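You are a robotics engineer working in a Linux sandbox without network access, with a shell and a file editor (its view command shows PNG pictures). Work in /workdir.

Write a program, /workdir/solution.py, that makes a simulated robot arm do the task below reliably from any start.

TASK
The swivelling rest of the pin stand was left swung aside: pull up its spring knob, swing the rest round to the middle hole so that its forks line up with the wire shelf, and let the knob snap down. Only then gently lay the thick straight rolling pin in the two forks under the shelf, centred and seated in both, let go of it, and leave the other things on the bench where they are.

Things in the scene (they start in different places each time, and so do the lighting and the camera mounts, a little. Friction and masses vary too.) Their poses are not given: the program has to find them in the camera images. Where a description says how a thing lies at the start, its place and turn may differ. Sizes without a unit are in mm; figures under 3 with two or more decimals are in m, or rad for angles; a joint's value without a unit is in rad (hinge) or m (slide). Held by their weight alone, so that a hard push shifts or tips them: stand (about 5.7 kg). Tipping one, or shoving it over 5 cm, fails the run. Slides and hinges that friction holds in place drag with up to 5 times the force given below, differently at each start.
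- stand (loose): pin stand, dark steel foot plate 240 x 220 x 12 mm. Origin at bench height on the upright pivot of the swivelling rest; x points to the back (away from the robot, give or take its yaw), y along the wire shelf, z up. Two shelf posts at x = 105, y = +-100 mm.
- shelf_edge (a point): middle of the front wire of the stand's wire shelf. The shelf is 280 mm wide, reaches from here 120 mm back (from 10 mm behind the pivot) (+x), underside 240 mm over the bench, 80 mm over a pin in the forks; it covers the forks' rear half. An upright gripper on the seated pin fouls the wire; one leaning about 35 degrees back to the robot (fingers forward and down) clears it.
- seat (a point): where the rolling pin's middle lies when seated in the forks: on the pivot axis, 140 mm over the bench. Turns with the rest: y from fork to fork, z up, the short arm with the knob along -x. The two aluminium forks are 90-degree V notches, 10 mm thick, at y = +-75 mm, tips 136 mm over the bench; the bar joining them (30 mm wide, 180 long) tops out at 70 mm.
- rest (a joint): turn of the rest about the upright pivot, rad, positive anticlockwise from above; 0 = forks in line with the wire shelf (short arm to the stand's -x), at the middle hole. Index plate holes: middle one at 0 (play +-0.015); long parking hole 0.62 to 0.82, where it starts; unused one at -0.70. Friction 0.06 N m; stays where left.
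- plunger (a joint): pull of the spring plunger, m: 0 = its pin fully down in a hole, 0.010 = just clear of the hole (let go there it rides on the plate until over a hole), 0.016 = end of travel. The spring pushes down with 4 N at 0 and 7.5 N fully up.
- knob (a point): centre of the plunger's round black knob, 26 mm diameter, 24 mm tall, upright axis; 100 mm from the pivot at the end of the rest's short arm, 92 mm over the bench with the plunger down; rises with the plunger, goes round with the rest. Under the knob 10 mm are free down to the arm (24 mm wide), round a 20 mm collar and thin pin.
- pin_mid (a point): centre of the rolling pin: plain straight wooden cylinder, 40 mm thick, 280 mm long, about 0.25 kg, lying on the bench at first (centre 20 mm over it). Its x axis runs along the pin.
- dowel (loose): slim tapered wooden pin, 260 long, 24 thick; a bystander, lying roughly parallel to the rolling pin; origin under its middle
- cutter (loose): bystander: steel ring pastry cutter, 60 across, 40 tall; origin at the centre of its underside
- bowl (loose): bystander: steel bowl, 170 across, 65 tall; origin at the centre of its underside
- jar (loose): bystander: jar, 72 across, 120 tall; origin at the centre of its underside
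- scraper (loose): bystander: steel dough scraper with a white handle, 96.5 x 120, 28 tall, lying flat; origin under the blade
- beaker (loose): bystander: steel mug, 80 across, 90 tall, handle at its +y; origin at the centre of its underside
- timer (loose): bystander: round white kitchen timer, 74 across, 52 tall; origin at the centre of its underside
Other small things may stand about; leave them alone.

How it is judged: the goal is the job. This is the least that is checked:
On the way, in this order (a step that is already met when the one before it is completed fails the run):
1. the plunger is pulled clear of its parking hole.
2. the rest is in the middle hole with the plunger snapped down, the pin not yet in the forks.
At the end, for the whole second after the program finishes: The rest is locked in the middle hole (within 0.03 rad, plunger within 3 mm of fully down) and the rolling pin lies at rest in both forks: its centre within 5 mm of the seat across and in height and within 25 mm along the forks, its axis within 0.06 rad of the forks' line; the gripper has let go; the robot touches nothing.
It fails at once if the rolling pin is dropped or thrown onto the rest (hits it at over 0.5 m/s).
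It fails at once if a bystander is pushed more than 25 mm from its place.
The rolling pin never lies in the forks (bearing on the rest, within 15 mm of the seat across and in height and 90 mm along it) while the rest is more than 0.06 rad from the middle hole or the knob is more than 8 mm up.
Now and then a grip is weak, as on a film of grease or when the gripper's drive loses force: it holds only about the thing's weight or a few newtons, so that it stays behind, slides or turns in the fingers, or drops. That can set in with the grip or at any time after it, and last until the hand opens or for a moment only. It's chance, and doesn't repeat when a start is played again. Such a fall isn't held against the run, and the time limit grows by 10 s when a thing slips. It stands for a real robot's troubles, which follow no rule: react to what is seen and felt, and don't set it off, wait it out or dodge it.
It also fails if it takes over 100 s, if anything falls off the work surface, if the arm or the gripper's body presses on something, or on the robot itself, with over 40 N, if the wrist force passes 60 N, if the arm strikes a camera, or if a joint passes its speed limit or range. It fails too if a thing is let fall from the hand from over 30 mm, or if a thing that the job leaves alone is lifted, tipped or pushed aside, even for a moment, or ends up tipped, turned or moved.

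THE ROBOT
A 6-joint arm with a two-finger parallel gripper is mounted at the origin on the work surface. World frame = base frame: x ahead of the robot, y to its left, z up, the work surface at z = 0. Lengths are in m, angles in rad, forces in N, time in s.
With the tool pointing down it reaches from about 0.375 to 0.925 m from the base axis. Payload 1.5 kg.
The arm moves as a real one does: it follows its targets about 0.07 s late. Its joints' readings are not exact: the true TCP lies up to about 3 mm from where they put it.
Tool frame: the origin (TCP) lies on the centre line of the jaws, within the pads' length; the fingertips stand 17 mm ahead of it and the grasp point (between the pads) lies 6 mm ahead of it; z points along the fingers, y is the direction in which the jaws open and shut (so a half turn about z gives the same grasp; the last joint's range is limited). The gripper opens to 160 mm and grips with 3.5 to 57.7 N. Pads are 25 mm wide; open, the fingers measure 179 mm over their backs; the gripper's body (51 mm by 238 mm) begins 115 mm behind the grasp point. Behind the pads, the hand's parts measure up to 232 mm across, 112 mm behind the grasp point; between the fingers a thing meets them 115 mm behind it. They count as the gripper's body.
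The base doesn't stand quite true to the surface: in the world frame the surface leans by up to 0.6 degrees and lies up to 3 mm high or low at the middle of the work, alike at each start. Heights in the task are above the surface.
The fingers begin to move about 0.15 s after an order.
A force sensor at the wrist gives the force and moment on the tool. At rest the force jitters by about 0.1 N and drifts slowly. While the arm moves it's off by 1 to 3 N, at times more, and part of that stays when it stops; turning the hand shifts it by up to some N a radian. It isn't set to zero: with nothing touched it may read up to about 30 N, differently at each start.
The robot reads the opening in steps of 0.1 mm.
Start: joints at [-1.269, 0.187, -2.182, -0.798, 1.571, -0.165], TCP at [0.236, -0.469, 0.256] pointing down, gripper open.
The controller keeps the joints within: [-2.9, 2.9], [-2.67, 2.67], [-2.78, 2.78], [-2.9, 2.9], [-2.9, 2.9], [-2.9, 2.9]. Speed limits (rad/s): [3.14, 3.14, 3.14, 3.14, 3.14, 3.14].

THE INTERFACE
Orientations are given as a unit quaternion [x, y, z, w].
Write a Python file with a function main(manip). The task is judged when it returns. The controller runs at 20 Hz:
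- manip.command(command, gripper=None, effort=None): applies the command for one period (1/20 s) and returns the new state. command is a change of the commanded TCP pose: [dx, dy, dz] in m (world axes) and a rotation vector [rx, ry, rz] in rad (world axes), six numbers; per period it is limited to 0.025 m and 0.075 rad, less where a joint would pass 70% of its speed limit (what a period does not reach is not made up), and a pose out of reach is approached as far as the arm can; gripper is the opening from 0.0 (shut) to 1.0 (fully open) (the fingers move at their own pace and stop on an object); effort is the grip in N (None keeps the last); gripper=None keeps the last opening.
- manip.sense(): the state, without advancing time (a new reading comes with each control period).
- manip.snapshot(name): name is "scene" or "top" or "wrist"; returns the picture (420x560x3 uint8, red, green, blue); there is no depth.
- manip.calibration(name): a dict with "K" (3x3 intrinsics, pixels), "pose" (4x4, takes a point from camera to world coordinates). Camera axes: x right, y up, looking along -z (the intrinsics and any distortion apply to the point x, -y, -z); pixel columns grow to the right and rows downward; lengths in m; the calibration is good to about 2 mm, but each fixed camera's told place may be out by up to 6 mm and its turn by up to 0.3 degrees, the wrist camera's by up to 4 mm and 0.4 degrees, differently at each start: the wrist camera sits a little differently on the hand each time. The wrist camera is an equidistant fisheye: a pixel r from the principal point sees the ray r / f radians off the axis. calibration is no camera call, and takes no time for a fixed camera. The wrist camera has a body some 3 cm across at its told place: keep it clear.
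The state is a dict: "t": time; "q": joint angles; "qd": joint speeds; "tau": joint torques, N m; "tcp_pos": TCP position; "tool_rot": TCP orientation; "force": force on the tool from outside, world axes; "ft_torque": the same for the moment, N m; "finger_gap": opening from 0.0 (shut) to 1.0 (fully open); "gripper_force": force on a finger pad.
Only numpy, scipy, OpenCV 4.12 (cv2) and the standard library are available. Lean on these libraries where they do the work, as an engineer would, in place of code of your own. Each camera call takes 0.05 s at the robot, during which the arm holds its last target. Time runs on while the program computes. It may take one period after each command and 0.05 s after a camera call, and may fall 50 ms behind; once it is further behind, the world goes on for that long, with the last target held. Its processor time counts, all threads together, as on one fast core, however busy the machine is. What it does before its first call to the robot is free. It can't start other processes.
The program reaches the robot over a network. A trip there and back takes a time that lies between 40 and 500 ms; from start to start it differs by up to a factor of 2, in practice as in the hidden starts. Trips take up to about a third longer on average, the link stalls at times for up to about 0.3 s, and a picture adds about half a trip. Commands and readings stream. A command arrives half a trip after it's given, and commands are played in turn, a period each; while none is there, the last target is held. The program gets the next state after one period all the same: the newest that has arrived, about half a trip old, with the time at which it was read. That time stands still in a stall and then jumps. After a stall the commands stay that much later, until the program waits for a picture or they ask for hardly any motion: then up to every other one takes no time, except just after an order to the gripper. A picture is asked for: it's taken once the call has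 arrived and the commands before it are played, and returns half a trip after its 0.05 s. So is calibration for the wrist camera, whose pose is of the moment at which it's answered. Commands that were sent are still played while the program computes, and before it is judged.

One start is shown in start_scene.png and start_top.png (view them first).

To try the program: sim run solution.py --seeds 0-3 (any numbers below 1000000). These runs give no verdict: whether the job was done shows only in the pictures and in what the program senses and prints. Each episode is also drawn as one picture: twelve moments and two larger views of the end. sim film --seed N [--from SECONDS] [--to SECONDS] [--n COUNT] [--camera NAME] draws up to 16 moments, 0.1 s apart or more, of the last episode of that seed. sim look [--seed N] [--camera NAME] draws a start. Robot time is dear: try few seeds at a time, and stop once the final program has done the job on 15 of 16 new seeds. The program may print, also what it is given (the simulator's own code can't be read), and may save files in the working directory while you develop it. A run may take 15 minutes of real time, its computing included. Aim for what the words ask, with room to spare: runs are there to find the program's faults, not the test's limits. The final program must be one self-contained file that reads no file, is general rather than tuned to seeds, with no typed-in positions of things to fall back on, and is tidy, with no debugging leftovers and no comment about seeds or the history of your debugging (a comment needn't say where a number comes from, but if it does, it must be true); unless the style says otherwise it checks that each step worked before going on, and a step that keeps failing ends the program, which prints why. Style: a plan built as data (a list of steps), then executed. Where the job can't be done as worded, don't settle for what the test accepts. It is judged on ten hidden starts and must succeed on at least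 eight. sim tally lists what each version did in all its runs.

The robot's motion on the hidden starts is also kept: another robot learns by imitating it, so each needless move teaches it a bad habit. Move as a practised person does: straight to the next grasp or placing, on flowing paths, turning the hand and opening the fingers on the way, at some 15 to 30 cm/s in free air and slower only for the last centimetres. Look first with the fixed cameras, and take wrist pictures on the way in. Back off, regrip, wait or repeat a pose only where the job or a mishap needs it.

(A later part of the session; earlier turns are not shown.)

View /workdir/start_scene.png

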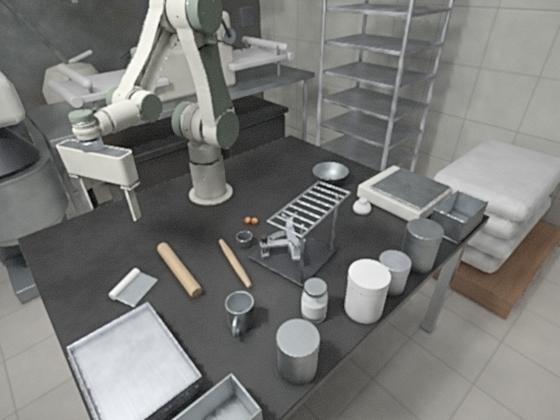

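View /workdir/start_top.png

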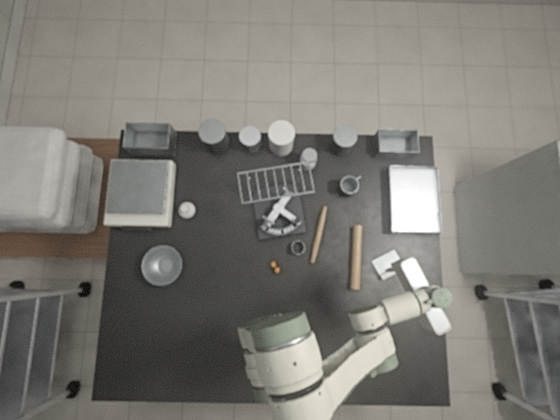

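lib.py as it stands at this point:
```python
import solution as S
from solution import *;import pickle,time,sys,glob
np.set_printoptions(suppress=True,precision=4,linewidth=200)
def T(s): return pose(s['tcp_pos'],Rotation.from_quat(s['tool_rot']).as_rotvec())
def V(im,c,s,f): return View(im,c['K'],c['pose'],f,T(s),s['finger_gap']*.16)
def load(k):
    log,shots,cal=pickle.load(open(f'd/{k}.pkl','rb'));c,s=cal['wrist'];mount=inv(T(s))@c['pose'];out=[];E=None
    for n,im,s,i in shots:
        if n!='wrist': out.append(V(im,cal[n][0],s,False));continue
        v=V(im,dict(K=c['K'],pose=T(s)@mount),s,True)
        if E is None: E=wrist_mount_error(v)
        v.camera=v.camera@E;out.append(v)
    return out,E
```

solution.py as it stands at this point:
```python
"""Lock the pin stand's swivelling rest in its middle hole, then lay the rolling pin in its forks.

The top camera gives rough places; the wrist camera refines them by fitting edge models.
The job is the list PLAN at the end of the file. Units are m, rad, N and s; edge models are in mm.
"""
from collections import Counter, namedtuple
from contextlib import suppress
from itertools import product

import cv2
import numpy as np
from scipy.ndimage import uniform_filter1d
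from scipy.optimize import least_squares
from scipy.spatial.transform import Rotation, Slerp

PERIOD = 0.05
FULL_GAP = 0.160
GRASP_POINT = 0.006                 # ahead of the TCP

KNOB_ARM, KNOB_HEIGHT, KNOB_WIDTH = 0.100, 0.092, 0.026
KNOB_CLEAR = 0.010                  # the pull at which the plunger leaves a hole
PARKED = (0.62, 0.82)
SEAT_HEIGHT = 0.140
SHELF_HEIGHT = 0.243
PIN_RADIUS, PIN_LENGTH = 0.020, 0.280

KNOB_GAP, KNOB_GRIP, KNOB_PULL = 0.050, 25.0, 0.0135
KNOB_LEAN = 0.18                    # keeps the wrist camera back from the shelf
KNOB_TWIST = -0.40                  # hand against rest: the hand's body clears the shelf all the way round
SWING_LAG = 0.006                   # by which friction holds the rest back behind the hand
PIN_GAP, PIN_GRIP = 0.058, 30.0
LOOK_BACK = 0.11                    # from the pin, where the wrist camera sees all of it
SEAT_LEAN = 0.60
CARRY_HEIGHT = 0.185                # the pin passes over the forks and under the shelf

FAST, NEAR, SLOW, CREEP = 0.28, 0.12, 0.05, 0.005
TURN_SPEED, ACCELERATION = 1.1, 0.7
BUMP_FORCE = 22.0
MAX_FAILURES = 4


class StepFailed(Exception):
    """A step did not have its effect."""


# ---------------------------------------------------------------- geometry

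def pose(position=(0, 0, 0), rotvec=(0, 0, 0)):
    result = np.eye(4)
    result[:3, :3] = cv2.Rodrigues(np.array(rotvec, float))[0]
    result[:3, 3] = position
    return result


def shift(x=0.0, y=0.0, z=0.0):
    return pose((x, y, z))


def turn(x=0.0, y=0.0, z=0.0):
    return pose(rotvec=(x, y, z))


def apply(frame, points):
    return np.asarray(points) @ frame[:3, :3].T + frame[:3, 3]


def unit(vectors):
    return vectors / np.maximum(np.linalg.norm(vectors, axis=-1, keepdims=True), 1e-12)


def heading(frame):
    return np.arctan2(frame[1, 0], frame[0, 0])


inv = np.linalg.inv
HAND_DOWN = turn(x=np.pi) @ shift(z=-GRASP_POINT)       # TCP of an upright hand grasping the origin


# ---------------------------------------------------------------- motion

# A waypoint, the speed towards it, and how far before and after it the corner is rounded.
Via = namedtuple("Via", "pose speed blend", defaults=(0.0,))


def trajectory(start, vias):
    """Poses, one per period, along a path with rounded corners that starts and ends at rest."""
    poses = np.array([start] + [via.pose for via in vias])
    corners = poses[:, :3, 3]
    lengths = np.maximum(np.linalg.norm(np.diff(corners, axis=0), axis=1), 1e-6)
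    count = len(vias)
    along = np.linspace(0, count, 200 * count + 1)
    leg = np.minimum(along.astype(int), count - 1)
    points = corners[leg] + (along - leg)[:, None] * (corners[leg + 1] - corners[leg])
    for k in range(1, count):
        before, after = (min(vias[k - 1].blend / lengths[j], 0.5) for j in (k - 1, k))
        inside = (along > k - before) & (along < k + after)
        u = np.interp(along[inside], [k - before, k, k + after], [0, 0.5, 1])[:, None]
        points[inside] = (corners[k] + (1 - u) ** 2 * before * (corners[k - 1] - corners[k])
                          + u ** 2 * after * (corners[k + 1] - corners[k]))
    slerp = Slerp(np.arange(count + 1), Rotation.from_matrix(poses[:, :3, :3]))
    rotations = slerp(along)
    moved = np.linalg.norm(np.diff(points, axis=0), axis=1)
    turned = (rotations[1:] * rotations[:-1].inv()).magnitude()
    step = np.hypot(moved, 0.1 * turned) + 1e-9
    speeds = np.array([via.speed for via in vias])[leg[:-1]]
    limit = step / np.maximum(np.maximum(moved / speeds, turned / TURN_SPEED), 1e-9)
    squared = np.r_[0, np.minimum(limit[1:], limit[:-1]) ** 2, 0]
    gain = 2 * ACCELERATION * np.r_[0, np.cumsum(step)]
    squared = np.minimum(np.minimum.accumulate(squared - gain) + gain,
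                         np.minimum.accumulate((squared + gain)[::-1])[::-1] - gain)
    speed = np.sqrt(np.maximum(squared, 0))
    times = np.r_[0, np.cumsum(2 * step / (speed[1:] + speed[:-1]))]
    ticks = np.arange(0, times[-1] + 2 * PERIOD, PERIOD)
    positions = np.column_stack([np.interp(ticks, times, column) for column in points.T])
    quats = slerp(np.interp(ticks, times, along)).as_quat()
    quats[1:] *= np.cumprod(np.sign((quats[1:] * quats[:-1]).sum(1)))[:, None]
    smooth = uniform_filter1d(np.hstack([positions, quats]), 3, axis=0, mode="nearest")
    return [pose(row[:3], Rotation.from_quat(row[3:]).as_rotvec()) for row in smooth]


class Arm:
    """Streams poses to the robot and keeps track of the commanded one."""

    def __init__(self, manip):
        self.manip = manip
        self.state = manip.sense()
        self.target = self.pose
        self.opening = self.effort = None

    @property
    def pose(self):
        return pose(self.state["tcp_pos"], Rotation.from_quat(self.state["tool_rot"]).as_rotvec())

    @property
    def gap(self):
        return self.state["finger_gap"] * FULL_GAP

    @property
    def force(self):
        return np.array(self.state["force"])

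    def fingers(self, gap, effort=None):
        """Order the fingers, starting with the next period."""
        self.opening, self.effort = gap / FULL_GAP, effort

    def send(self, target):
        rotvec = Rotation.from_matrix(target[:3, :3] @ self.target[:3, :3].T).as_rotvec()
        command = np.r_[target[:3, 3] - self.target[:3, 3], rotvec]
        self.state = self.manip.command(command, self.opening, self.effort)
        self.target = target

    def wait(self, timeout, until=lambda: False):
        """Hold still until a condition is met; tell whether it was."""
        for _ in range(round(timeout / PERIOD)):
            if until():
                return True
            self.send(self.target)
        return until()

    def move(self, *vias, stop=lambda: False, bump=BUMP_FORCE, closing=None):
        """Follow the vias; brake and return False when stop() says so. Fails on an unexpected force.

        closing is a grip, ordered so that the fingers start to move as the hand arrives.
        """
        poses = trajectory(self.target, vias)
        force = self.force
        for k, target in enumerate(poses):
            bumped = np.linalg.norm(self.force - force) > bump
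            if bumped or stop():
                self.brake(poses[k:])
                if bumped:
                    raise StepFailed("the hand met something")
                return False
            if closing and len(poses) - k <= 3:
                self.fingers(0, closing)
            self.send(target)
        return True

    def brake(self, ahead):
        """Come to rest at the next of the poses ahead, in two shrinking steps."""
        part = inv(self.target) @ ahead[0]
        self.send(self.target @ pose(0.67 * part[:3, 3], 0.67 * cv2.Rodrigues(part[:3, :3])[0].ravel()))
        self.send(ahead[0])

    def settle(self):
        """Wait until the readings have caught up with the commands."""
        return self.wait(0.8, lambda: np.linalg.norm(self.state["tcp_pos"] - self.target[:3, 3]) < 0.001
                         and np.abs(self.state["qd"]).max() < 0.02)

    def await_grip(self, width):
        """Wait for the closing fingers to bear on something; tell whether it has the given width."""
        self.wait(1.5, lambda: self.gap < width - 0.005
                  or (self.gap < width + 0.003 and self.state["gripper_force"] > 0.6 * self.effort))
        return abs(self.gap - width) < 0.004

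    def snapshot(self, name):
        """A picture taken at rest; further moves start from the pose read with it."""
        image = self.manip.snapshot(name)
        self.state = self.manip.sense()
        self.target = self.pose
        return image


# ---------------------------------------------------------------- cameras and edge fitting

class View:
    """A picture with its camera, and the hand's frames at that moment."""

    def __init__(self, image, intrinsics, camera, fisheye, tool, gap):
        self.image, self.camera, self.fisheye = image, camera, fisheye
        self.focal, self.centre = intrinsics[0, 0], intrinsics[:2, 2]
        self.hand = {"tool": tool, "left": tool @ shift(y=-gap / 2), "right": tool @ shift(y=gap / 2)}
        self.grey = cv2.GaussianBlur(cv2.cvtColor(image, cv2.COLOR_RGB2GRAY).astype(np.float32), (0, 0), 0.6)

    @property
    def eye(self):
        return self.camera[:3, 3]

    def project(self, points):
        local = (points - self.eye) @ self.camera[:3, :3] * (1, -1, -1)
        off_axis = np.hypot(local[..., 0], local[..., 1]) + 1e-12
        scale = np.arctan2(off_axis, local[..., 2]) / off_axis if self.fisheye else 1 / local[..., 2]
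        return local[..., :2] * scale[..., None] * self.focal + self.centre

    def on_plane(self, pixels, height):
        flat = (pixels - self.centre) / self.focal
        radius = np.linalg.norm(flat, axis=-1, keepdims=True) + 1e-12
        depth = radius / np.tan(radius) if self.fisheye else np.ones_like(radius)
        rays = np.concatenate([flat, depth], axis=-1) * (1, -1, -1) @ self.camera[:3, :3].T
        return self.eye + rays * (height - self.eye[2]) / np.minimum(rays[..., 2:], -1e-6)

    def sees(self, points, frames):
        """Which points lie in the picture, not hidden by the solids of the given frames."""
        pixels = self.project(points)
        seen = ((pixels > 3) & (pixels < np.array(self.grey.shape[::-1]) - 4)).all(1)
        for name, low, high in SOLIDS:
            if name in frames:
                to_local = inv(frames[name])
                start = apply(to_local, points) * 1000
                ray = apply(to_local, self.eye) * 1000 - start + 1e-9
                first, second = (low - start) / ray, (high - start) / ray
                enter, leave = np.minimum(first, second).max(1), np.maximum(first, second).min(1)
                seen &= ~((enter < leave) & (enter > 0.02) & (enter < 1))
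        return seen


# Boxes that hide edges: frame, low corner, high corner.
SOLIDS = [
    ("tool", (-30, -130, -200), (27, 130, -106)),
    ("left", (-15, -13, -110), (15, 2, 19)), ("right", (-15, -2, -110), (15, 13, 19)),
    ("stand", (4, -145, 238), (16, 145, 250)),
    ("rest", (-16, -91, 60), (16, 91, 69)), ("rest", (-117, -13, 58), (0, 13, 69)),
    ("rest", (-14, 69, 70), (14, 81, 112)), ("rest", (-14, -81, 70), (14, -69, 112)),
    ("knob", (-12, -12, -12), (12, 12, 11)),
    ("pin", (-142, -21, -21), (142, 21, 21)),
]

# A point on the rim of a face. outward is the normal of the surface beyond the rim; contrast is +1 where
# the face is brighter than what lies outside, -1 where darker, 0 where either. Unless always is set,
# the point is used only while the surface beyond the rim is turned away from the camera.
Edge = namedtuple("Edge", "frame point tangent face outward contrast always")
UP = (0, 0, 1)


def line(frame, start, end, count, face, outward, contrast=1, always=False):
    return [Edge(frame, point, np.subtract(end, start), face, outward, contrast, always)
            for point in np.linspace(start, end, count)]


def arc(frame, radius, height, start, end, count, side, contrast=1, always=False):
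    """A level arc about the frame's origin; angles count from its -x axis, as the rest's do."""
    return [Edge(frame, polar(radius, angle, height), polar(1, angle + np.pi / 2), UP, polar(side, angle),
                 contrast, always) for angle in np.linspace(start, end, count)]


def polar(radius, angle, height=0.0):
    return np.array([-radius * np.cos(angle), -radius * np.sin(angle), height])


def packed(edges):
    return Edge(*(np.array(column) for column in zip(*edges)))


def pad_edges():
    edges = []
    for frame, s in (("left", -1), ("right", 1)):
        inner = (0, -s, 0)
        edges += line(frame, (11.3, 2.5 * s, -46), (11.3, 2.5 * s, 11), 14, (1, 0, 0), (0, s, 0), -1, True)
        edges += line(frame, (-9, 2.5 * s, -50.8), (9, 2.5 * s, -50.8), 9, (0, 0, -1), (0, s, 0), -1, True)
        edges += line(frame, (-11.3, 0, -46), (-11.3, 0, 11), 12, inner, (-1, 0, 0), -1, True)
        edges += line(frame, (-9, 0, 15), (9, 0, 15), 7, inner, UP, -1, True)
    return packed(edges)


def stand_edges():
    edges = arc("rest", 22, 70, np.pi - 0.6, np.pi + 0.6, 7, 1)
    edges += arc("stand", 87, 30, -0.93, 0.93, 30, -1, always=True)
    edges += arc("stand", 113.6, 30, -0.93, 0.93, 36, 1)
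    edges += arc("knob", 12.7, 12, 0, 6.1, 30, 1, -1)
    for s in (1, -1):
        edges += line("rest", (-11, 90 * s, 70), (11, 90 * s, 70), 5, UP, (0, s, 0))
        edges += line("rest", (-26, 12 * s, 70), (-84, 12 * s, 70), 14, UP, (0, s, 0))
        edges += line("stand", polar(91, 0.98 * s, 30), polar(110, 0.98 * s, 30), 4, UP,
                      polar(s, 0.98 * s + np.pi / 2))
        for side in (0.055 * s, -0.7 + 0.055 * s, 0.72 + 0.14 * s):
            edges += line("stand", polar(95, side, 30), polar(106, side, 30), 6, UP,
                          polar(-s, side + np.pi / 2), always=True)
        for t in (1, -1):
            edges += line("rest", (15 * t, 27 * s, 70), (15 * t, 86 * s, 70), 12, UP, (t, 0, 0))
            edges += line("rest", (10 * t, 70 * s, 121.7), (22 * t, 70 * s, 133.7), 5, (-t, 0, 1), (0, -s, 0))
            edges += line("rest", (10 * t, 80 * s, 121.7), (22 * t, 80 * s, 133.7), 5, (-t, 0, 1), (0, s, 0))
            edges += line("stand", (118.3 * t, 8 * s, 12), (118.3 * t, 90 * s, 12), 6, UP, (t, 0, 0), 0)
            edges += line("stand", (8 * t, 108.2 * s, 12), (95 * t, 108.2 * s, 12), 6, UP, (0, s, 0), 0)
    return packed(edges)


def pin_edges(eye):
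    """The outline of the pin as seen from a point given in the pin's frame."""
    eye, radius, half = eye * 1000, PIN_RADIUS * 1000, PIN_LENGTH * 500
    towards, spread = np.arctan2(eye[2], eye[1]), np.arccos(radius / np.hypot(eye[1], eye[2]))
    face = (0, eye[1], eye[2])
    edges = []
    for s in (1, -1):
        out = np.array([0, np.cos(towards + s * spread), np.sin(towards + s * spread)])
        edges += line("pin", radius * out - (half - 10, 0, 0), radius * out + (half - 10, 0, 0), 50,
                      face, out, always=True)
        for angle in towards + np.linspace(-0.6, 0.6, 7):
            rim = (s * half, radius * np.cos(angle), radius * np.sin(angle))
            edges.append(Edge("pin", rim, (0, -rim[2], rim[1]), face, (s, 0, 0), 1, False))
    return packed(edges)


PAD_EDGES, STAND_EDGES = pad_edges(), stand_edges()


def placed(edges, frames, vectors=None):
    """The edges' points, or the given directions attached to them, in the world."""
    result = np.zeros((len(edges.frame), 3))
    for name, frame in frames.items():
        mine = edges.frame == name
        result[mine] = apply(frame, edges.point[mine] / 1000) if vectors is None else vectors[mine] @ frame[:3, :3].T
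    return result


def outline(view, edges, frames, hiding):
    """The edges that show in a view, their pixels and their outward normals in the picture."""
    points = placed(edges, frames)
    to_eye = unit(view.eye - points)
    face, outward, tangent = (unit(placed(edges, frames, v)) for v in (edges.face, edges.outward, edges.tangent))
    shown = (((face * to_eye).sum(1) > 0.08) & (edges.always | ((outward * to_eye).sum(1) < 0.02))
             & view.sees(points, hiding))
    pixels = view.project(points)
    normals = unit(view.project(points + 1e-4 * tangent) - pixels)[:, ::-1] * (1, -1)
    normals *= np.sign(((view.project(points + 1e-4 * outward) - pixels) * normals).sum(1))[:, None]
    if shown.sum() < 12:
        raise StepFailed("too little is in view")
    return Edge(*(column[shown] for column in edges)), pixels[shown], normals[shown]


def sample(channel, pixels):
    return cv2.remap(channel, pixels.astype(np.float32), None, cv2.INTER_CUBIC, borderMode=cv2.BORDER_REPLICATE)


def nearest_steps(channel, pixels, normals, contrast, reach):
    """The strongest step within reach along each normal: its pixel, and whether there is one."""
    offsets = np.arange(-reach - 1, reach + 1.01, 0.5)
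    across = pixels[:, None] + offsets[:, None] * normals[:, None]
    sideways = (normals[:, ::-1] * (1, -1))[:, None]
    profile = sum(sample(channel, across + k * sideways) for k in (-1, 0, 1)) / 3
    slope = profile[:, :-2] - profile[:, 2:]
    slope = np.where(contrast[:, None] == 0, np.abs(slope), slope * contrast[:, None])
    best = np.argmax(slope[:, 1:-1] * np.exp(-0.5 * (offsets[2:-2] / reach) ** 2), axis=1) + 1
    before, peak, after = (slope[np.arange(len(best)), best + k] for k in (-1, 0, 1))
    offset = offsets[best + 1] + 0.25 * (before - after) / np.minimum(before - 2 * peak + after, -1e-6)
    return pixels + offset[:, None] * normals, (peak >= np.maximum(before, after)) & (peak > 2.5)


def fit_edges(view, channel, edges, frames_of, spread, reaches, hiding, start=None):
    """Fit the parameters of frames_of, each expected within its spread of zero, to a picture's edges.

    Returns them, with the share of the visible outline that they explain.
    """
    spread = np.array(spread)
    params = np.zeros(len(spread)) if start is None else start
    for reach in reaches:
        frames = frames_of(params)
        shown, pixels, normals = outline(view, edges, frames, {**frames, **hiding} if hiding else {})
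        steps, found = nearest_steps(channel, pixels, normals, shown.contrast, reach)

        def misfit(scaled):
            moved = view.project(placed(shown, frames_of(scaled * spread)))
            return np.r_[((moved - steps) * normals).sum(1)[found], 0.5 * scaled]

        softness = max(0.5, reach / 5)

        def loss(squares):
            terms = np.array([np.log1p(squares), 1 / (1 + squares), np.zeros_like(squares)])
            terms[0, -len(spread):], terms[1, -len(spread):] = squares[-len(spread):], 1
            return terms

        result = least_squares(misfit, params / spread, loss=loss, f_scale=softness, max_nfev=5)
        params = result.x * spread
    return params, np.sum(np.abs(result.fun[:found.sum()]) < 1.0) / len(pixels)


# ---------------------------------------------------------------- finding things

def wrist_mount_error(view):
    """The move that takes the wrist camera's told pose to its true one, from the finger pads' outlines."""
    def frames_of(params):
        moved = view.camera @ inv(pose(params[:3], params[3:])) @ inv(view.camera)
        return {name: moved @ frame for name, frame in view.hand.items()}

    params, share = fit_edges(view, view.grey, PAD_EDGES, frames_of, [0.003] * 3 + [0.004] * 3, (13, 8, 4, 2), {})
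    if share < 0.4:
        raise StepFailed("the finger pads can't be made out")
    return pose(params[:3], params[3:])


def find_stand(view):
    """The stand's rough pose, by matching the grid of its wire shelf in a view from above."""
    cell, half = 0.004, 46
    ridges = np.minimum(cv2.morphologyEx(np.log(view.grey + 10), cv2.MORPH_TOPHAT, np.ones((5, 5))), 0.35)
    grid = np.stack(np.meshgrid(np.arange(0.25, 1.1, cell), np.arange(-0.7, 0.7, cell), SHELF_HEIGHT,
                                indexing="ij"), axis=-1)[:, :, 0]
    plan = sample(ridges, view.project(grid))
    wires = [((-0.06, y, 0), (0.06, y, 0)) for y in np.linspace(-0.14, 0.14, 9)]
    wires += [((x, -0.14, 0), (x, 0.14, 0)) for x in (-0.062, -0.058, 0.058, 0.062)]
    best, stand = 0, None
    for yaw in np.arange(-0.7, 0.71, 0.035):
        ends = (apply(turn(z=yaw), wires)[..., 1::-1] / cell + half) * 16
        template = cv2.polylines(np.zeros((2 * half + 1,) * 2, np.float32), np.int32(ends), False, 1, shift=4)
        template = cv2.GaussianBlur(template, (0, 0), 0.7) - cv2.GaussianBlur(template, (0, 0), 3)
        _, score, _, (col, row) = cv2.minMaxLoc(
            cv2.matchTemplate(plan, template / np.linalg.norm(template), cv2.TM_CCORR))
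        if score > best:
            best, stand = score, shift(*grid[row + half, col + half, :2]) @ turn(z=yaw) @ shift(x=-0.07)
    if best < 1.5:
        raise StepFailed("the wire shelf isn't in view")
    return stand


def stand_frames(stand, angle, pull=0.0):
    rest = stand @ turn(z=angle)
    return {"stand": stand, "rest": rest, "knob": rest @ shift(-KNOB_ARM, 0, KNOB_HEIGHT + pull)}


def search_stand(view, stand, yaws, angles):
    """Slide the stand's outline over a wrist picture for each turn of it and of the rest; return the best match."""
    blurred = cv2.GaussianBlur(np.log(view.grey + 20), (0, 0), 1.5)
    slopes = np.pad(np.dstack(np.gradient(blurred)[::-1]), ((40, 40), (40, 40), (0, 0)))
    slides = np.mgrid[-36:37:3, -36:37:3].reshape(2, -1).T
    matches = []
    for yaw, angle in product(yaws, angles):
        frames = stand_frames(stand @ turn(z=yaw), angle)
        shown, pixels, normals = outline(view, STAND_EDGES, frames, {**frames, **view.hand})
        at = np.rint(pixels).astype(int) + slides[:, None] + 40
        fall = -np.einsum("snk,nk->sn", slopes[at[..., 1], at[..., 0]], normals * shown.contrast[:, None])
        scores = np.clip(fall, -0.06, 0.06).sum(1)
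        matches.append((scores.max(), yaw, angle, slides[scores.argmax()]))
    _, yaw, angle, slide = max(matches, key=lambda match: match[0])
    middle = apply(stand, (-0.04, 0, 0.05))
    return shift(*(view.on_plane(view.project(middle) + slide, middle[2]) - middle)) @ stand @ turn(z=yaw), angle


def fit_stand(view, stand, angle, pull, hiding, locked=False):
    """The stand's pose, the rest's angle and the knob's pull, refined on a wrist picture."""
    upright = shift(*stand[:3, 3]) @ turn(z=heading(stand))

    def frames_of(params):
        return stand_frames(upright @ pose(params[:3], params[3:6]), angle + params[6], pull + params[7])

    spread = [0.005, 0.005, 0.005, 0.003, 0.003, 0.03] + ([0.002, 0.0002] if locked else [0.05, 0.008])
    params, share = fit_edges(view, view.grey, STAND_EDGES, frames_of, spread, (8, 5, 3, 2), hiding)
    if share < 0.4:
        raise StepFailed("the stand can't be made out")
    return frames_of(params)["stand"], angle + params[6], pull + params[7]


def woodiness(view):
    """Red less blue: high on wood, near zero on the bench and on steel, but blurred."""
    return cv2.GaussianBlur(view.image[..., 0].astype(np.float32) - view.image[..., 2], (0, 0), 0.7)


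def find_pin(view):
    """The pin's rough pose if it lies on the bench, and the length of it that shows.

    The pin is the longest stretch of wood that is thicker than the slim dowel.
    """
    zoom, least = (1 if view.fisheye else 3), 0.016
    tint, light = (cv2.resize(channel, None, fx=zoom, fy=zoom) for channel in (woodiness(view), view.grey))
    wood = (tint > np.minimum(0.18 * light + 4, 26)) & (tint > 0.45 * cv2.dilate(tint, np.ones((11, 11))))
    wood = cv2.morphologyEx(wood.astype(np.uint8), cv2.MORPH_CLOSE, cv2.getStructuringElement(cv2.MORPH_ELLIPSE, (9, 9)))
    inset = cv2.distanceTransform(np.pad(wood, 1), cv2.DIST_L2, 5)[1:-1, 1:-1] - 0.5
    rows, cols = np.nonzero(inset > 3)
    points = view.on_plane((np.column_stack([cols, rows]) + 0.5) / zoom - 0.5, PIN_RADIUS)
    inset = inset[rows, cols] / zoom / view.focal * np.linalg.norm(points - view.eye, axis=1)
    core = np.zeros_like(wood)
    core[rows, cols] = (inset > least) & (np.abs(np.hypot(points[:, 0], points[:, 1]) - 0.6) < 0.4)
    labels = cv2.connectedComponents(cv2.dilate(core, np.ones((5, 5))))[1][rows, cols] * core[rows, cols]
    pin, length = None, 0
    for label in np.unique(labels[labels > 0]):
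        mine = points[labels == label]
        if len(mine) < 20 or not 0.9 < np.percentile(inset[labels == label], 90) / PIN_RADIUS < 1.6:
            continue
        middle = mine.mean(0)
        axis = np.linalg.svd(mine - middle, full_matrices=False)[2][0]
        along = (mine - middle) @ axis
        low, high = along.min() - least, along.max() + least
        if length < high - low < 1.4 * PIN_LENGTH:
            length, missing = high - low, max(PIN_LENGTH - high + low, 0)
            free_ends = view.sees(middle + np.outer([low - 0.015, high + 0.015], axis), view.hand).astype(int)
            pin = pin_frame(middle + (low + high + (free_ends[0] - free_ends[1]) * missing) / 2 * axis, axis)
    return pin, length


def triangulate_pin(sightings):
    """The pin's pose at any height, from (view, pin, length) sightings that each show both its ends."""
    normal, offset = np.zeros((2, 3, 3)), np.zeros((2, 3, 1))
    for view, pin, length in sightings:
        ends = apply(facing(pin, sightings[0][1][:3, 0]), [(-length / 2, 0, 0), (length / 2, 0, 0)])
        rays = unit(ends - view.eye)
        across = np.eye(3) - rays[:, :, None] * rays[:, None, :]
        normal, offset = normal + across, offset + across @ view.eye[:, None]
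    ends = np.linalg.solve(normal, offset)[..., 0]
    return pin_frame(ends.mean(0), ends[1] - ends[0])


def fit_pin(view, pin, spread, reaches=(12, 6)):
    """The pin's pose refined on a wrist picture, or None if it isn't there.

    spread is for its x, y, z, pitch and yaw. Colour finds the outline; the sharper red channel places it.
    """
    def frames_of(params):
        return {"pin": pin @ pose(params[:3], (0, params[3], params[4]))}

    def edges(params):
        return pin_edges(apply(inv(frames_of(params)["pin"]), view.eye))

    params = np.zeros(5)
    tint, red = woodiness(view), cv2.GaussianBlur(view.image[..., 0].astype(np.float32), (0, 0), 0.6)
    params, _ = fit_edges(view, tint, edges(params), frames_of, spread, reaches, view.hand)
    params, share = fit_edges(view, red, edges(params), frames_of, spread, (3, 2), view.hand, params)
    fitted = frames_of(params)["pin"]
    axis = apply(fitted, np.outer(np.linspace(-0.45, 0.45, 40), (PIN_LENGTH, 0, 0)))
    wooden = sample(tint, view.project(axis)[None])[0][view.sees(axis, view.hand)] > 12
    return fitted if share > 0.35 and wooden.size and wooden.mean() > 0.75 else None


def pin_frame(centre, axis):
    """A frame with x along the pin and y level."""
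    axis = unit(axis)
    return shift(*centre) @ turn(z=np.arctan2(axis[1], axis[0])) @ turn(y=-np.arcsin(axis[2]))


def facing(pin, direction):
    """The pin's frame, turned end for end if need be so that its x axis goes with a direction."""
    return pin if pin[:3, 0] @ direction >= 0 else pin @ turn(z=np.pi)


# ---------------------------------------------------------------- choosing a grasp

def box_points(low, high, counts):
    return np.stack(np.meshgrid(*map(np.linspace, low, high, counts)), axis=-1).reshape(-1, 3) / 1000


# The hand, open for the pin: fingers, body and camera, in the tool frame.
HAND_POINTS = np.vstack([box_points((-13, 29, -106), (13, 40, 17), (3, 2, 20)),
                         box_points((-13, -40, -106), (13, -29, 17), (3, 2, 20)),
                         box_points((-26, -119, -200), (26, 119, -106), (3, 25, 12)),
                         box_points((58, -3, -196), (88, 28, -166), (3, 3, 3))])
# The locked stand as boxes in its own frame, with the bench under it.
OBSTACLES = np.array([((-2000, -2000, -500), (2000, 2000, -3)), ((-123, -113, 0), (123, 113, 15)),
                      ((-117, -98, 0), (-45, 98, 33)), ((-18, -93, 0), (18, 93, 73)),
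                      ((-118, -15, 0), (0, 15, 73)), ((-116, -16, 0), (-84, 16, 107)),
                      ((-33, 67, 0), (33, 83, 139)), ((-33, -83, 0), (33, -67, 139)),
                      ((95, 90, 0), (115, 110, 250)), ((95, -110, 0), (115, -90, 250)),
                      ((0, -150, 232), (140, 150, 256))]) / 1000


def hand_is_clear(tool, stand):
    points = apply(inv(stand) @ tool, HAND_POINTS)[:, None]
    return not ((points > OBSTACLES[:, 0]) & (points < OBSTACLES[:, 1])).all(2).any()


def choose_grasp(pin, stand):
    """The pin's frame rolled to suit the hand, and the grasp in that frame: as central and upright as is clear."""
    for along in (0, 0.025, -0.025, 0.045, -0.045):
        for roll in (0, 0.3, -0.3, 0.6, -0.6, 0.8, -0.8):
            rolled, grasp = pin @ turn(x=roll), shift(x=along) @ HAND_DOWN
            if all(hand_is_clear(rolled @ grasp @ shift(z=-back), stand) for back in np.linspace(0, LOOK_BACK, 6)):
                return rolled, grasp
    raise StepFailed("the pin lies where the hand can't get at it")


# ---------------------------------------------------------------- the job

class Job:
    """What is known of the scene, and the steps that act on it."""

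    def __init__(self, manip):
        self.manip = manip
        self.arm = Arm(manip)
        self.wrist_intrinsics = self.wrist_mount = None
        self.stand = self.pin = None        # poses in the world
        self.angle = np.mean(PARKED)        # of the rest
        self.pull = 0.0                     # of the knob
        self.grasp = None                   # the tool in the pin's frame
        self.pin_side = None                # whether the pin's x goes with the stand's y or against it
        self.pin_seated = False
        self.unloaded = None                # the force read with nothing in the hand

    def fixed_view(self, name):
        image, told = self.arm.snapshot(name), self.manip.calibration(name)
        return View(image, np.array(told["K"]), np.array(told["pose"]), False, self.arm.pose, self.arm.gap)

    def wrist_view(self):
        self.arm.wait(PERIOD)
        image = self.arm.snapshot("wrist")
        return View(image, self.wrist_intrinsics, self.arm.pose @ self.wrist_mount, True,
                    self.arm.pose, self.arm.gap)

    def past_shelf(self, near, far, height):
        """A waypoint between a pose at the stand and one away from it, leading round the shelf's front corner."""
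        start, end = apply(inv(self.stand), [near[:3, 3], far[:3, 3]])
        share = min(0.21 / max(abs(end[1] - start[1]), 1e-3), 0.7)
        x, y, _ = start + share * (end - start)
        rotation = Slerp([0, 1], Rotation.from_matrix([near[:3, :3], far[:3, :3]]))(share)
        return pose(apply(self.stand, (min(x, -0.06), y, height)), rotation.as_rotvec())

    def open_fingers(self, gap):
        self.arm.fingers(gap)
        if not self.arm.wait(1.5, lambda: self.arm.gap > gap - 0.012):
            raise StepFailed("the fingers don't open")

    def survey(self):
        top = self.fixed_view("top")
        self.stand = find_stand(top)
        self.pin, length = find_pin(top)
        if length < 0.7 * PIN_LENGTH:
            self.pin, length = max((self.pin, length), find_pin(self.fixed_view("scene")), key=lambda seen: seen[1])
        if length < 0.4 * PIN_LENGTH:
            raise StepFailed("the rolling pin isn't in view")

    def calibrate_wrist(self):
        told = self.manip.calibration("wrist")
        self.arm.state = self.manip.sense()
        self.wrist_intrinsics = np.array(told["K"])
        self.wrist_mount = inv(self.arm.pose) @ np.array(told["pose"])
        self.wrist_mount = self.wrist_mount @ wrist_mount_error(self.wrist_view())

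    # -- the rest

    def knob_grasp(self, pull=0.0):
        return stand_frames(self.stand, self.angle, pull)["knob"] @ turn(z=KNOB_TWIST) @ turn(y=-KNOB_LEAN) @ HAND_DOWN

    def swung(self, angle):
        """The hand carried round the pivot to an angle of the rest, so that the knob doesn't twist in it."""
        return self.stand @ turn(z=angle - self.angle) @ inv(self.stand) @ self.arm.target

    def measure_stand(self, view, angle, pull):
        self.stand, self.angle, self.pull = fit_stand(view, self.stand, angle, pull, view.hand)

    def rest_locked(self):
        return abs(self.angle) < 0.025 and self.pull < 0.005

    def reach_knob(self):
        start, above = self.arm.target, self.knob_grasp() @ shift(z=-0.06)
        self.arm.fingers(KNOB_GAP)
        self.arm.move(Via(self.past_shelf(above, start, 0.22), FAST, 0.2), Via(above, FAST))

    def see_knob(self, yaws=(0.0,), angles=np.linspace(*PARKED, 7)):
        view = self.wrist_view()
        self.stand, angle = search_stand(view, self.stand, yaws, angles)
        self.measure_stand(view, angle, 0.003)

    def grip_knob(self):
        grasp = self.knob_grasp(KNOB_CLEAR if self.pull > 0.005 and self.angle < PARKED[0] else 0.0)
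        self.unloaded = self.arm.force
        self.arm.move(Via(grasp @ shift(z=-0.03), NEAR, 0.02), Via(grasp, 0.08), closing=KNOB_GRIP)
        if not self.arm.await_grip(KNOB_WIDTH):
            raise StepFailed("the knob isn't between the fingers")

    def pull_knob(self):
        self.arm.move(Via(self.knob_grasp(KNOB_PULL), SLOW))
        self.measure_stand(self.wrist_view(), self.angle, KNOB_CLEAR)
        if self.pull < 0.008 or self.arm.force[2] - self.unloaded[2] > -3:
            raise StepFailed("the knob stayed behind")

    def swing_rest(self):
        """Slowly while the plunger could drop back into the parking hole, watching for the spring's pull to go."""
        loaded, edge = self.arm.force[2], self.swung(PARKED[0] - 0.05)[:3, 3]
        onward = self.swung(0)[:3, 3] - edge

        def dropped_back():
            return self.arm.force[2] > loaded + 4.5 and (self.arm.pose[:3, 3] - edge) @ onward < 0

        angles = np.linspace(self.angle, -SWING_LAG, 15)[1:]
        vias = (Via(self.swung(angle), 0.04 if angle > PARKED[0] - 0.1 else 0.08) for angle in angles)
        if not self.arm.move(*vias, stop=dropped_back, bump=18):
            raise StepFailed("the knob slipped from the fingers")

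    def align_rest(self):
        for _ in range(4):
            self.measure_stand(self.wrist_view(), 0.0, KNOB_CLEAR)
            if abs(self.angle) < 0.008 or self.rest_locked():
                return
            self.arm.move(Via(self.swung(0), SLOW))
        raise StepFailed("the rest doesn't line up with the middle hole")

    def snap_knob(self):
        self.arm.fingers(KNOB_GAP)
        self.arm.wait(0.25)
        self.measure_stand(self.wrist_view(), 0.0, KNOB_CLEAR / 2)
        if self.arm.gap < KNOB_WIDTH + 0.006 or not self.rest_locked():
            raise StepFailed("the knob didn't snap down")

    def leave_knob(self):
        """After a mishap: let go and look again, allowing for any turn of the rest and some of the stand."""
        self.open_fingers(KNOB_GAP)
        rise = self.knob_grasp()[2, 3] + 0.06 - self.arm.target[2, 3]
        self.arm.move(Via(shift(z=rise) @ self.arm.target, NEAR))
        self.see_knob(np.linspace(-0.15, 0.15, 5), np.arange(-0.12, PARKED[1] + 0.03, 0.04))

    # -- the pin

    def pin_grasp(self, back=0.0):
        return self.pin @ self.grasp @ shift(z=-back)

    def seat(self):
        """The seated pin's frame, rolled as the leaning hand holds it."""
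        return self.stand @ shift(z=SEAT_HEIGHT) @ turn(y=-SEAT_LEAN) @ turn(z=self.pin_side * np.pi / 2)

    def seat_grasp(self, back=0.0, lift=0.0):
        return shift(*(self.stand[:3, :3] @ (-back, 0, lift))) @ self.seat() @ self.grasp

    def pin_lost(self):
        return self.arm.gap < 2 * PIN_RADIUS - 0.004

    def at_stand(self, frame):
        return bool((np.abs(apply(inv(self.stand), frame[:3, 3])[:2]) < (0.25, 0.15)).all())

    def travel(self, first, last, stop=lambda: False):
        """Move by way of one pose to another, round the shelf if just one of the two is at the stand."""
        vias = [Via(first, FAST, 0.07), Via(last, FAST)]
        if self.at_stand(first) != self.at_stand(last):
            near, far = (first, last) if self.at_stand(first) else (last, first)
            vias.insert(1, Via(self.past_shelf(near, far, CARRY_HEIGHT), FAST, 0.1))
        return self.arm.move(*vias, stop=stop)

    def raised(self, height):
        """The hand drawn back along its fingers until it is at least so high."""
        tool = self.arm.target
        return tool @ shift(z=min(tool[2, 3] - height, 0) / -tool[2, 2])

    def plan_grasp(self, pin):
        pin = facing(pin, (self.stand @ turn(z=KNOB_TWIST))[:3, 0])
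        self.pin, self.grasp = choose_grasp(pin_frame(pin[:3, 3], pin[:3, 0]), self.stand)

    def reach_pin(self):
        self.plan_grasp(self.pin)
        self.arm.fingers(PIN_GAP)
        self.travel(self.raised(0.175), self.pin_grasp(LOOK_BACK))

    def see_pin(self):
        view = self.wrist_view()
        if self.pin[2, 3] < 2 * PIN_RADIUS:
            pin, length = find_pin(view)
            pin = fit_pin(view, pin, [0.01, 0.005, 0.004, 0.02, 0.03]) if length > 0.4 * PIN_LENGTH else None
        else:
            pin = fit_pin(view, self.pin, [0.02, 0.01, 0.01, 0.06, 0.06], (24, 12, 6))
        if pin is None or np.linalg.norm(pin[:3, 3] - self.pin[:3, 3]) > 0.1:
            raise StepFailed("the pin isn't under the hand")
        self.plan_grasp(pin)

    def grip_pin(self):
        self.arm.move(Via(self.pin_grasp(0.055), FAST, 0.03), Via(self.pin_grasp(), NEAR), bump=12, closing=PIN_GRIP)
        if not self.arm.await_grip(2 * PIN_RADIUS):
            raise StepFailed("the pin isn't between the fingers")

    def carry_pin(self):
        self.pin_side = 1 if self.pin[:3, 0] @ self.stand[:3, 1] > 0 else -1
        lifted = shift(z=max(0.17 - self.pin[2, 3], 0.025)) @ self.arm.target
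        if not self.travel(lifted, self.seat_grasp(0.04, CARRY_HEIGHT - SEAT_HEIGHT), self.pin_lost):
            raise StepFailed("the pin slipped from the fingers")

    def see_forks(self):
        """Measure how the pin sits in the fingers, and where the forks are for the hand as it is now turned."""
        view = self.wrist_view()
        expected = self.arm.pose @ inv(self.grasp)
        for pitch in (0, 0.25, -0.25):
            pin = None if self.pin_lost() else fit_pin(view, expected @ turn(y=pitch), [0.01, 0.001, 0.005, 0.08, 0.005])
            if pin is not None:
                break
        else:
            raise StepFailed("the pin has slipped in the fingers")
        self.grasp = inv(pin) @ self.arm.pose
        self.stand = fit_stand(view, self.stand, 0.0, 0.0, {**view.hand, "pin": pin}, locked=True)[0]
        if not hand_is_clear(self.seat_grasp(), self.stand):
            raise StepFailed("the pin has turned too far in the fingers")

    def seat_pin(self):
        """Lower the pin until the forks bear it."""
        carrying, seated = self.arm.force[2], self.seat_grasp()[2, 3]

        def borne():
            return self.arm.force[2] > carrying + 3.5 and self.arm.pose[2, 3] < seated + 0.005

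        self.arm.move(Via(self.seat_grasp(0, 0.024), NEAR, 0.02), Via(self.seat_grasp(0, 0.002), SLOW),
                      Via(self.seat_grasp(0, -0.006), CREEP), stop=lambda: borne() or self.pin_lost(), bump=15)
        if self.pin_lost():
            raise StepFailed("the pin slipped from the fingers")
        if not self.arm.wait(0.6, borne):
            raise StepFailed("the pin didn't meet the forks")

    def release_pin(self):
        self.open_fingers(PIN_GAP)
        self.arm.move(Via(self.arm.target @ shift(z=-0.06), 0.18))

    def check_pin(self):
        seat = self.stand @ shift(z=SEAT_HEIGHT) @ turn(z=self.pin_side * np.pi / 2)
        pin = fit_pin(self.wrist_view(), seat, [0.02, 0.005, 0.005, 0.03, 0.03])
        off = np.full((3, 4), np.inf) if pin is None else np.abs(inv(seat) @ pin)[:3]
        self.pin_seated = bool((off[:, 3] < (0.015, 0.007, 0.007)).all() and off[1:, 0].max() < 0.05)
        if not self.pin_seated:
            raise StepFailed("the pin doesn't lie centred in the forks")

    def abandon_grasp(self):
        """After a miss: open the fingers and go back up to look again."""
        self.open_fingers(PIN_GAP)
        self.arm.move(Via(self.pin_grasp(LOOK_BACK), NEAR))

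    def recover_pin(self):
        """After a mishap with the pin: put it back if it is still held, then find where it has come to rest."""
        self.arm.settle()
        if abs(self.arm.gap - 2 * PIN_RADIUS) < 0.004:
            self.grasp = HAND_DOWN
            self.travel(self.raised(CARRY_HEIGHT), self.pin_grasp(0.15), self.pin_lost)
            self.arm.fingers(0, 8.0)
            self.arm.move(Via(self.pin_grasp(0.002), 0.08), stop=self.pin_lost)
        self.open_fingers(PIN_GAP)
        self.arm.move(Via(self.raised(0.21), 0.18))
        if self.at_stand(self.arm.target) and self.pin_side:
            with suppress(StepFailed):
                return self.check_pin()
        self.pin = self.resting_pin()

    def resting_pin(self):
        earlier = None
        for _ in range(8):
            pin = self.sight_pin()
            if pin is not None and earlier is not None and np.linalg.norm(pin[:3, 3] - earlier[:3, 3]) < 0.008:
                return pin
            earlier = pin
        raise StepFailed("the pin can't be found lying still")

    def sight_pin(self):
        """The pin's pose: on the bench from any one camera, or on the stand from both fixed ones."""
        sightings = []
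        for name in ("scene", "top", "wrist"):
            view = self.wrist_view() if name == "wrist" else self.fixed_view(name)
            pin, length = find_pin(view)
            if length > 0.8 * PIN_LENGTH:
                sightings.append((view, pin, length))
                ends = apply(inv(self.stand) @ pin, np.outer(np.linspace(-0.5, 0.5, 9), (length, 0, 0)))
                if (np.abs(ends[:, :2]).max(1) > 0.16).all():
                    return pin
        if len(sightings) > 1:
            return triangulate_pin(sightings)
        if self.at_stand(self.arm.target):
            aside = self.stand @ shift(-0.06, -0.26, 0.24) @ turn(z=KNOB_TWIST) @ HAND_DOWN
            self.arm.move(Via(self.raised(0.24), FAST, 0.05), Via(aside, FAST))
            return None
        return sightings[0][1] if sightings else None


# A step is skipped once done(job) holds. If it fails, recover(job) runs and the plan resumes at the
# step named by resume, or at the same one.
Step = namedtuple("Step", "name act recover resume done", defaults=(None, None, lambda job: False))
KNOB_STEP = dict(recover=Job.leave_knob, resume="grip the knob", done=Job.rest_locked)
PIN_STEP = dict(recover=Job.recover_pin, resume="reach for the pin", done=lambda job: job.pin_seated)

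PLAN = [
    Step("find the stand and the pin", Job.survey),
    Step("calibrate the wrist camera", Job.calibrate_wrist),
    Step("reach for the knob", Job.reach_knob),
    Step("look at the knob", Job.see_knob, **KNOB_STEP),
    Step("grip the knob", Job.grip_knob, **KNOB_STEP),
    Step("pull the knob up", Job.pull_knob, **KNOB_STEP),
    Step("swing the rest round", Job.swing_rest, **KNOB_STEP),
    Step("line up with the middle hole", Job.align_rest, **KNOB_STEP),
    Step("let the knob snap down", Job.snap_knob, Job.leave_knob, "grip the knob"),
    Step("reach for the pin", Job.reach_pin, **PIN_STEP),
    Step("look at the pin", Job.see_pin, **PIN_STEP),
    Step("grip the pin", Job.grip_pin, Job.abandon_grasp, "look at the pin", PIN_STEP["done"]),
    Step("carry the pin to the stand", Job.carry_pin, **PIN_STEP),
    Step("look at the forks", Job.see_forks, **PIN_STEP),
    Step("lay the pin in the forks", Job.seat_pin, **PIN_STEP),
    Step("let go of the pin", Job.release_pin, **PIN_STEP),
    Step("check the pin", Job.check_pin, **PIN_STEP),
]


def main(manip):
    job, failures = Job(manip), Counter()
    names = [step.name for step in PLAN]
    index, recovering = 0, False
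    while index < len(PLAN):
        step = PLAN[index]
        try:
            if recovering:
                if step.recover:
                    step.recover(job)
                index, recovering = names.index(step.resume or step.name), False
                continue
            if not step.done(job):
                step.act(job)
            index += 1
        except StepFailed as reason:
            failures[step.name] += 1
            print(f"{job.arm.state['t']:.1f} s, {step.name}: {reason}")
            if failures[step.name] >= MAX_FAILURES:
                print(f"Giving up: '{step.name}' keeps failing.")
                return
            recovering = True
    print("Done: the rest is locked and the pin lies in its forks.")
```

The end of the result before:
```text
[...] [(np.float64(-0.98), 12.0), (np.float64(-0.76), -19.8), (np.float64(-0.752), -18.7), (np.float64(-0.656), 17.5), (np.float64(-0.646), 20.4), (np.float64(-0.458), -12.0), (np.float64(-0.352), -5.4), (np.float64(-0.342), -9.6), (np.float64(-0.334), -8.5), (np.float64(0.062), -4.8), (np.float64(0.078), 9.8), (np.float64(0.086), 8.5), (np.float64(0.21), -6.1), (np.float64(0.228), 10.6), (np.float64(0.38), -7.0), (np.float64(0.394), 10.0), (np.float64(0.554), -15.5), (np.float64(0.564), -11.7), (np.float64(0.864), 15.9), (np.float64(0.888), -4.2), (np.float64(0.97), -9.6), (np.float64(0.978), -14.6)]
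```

```bash
cd /workdir; sed -i 's/0.72 + 0.14 \* s/0.717 + 0.153 * s/' solution.py; cat >> lib.py <<'E'
def over(v,items,z=3,box=(130,60,400,360)):
    o=cv2.resize(v.image,None,fx=z,fy=z,interpolation=cv2.INTER_CUBIC)
    for edges,frames,hid,col in items:
        for p in outline(v,edges,frames,hid)[1]: cv2.circle(o,tuple(np.int32(((p+.5)*z-.5)*16)),20,col,-1,16,4)
    return o[box[1]*z:box[3]*z,box[0]*z:box[2]*z]
def pe(v,f,col): return (pin_edges(apply(inv(f),v.eye)),{'pin':f},v.hand,col)
E
python3 - <<'E'
from lib import *
vs,E=load('r89189');st=find_stand(vs[0]);st,a=search_stand(vs[2],st,[0],np.linspace(.62,.82,7));s2,a,p=fit_stand(vs[2],st,a,.003,vs[2].hand)
o=[]
for v,p0 in((vs[7],vs[7].hand['tool']@inv(HAND_DOWN)),(vs[8],s2@shift(z=.137)@turn(z=np.pi/2))):
    f=fit_pin(v,p0,[0.01, 0.003, 0.005, 0.08, 0.005]);s3=fit_stand(v,s2,0,0,{**v.hand,'pin':f},True)[0];fr=stand_frames(s3,0)
    o.append(over(v,[pe(v,f,(0,0,255)),(STAND_EDGES,fr,{**fr,**v.hand,'pin':f},(255,0,0))],3,(70,70,370,360)))
cv2.imwrite('a.png',np.hstack(o)[...,::-1])
E
```

View /workdir/a.png

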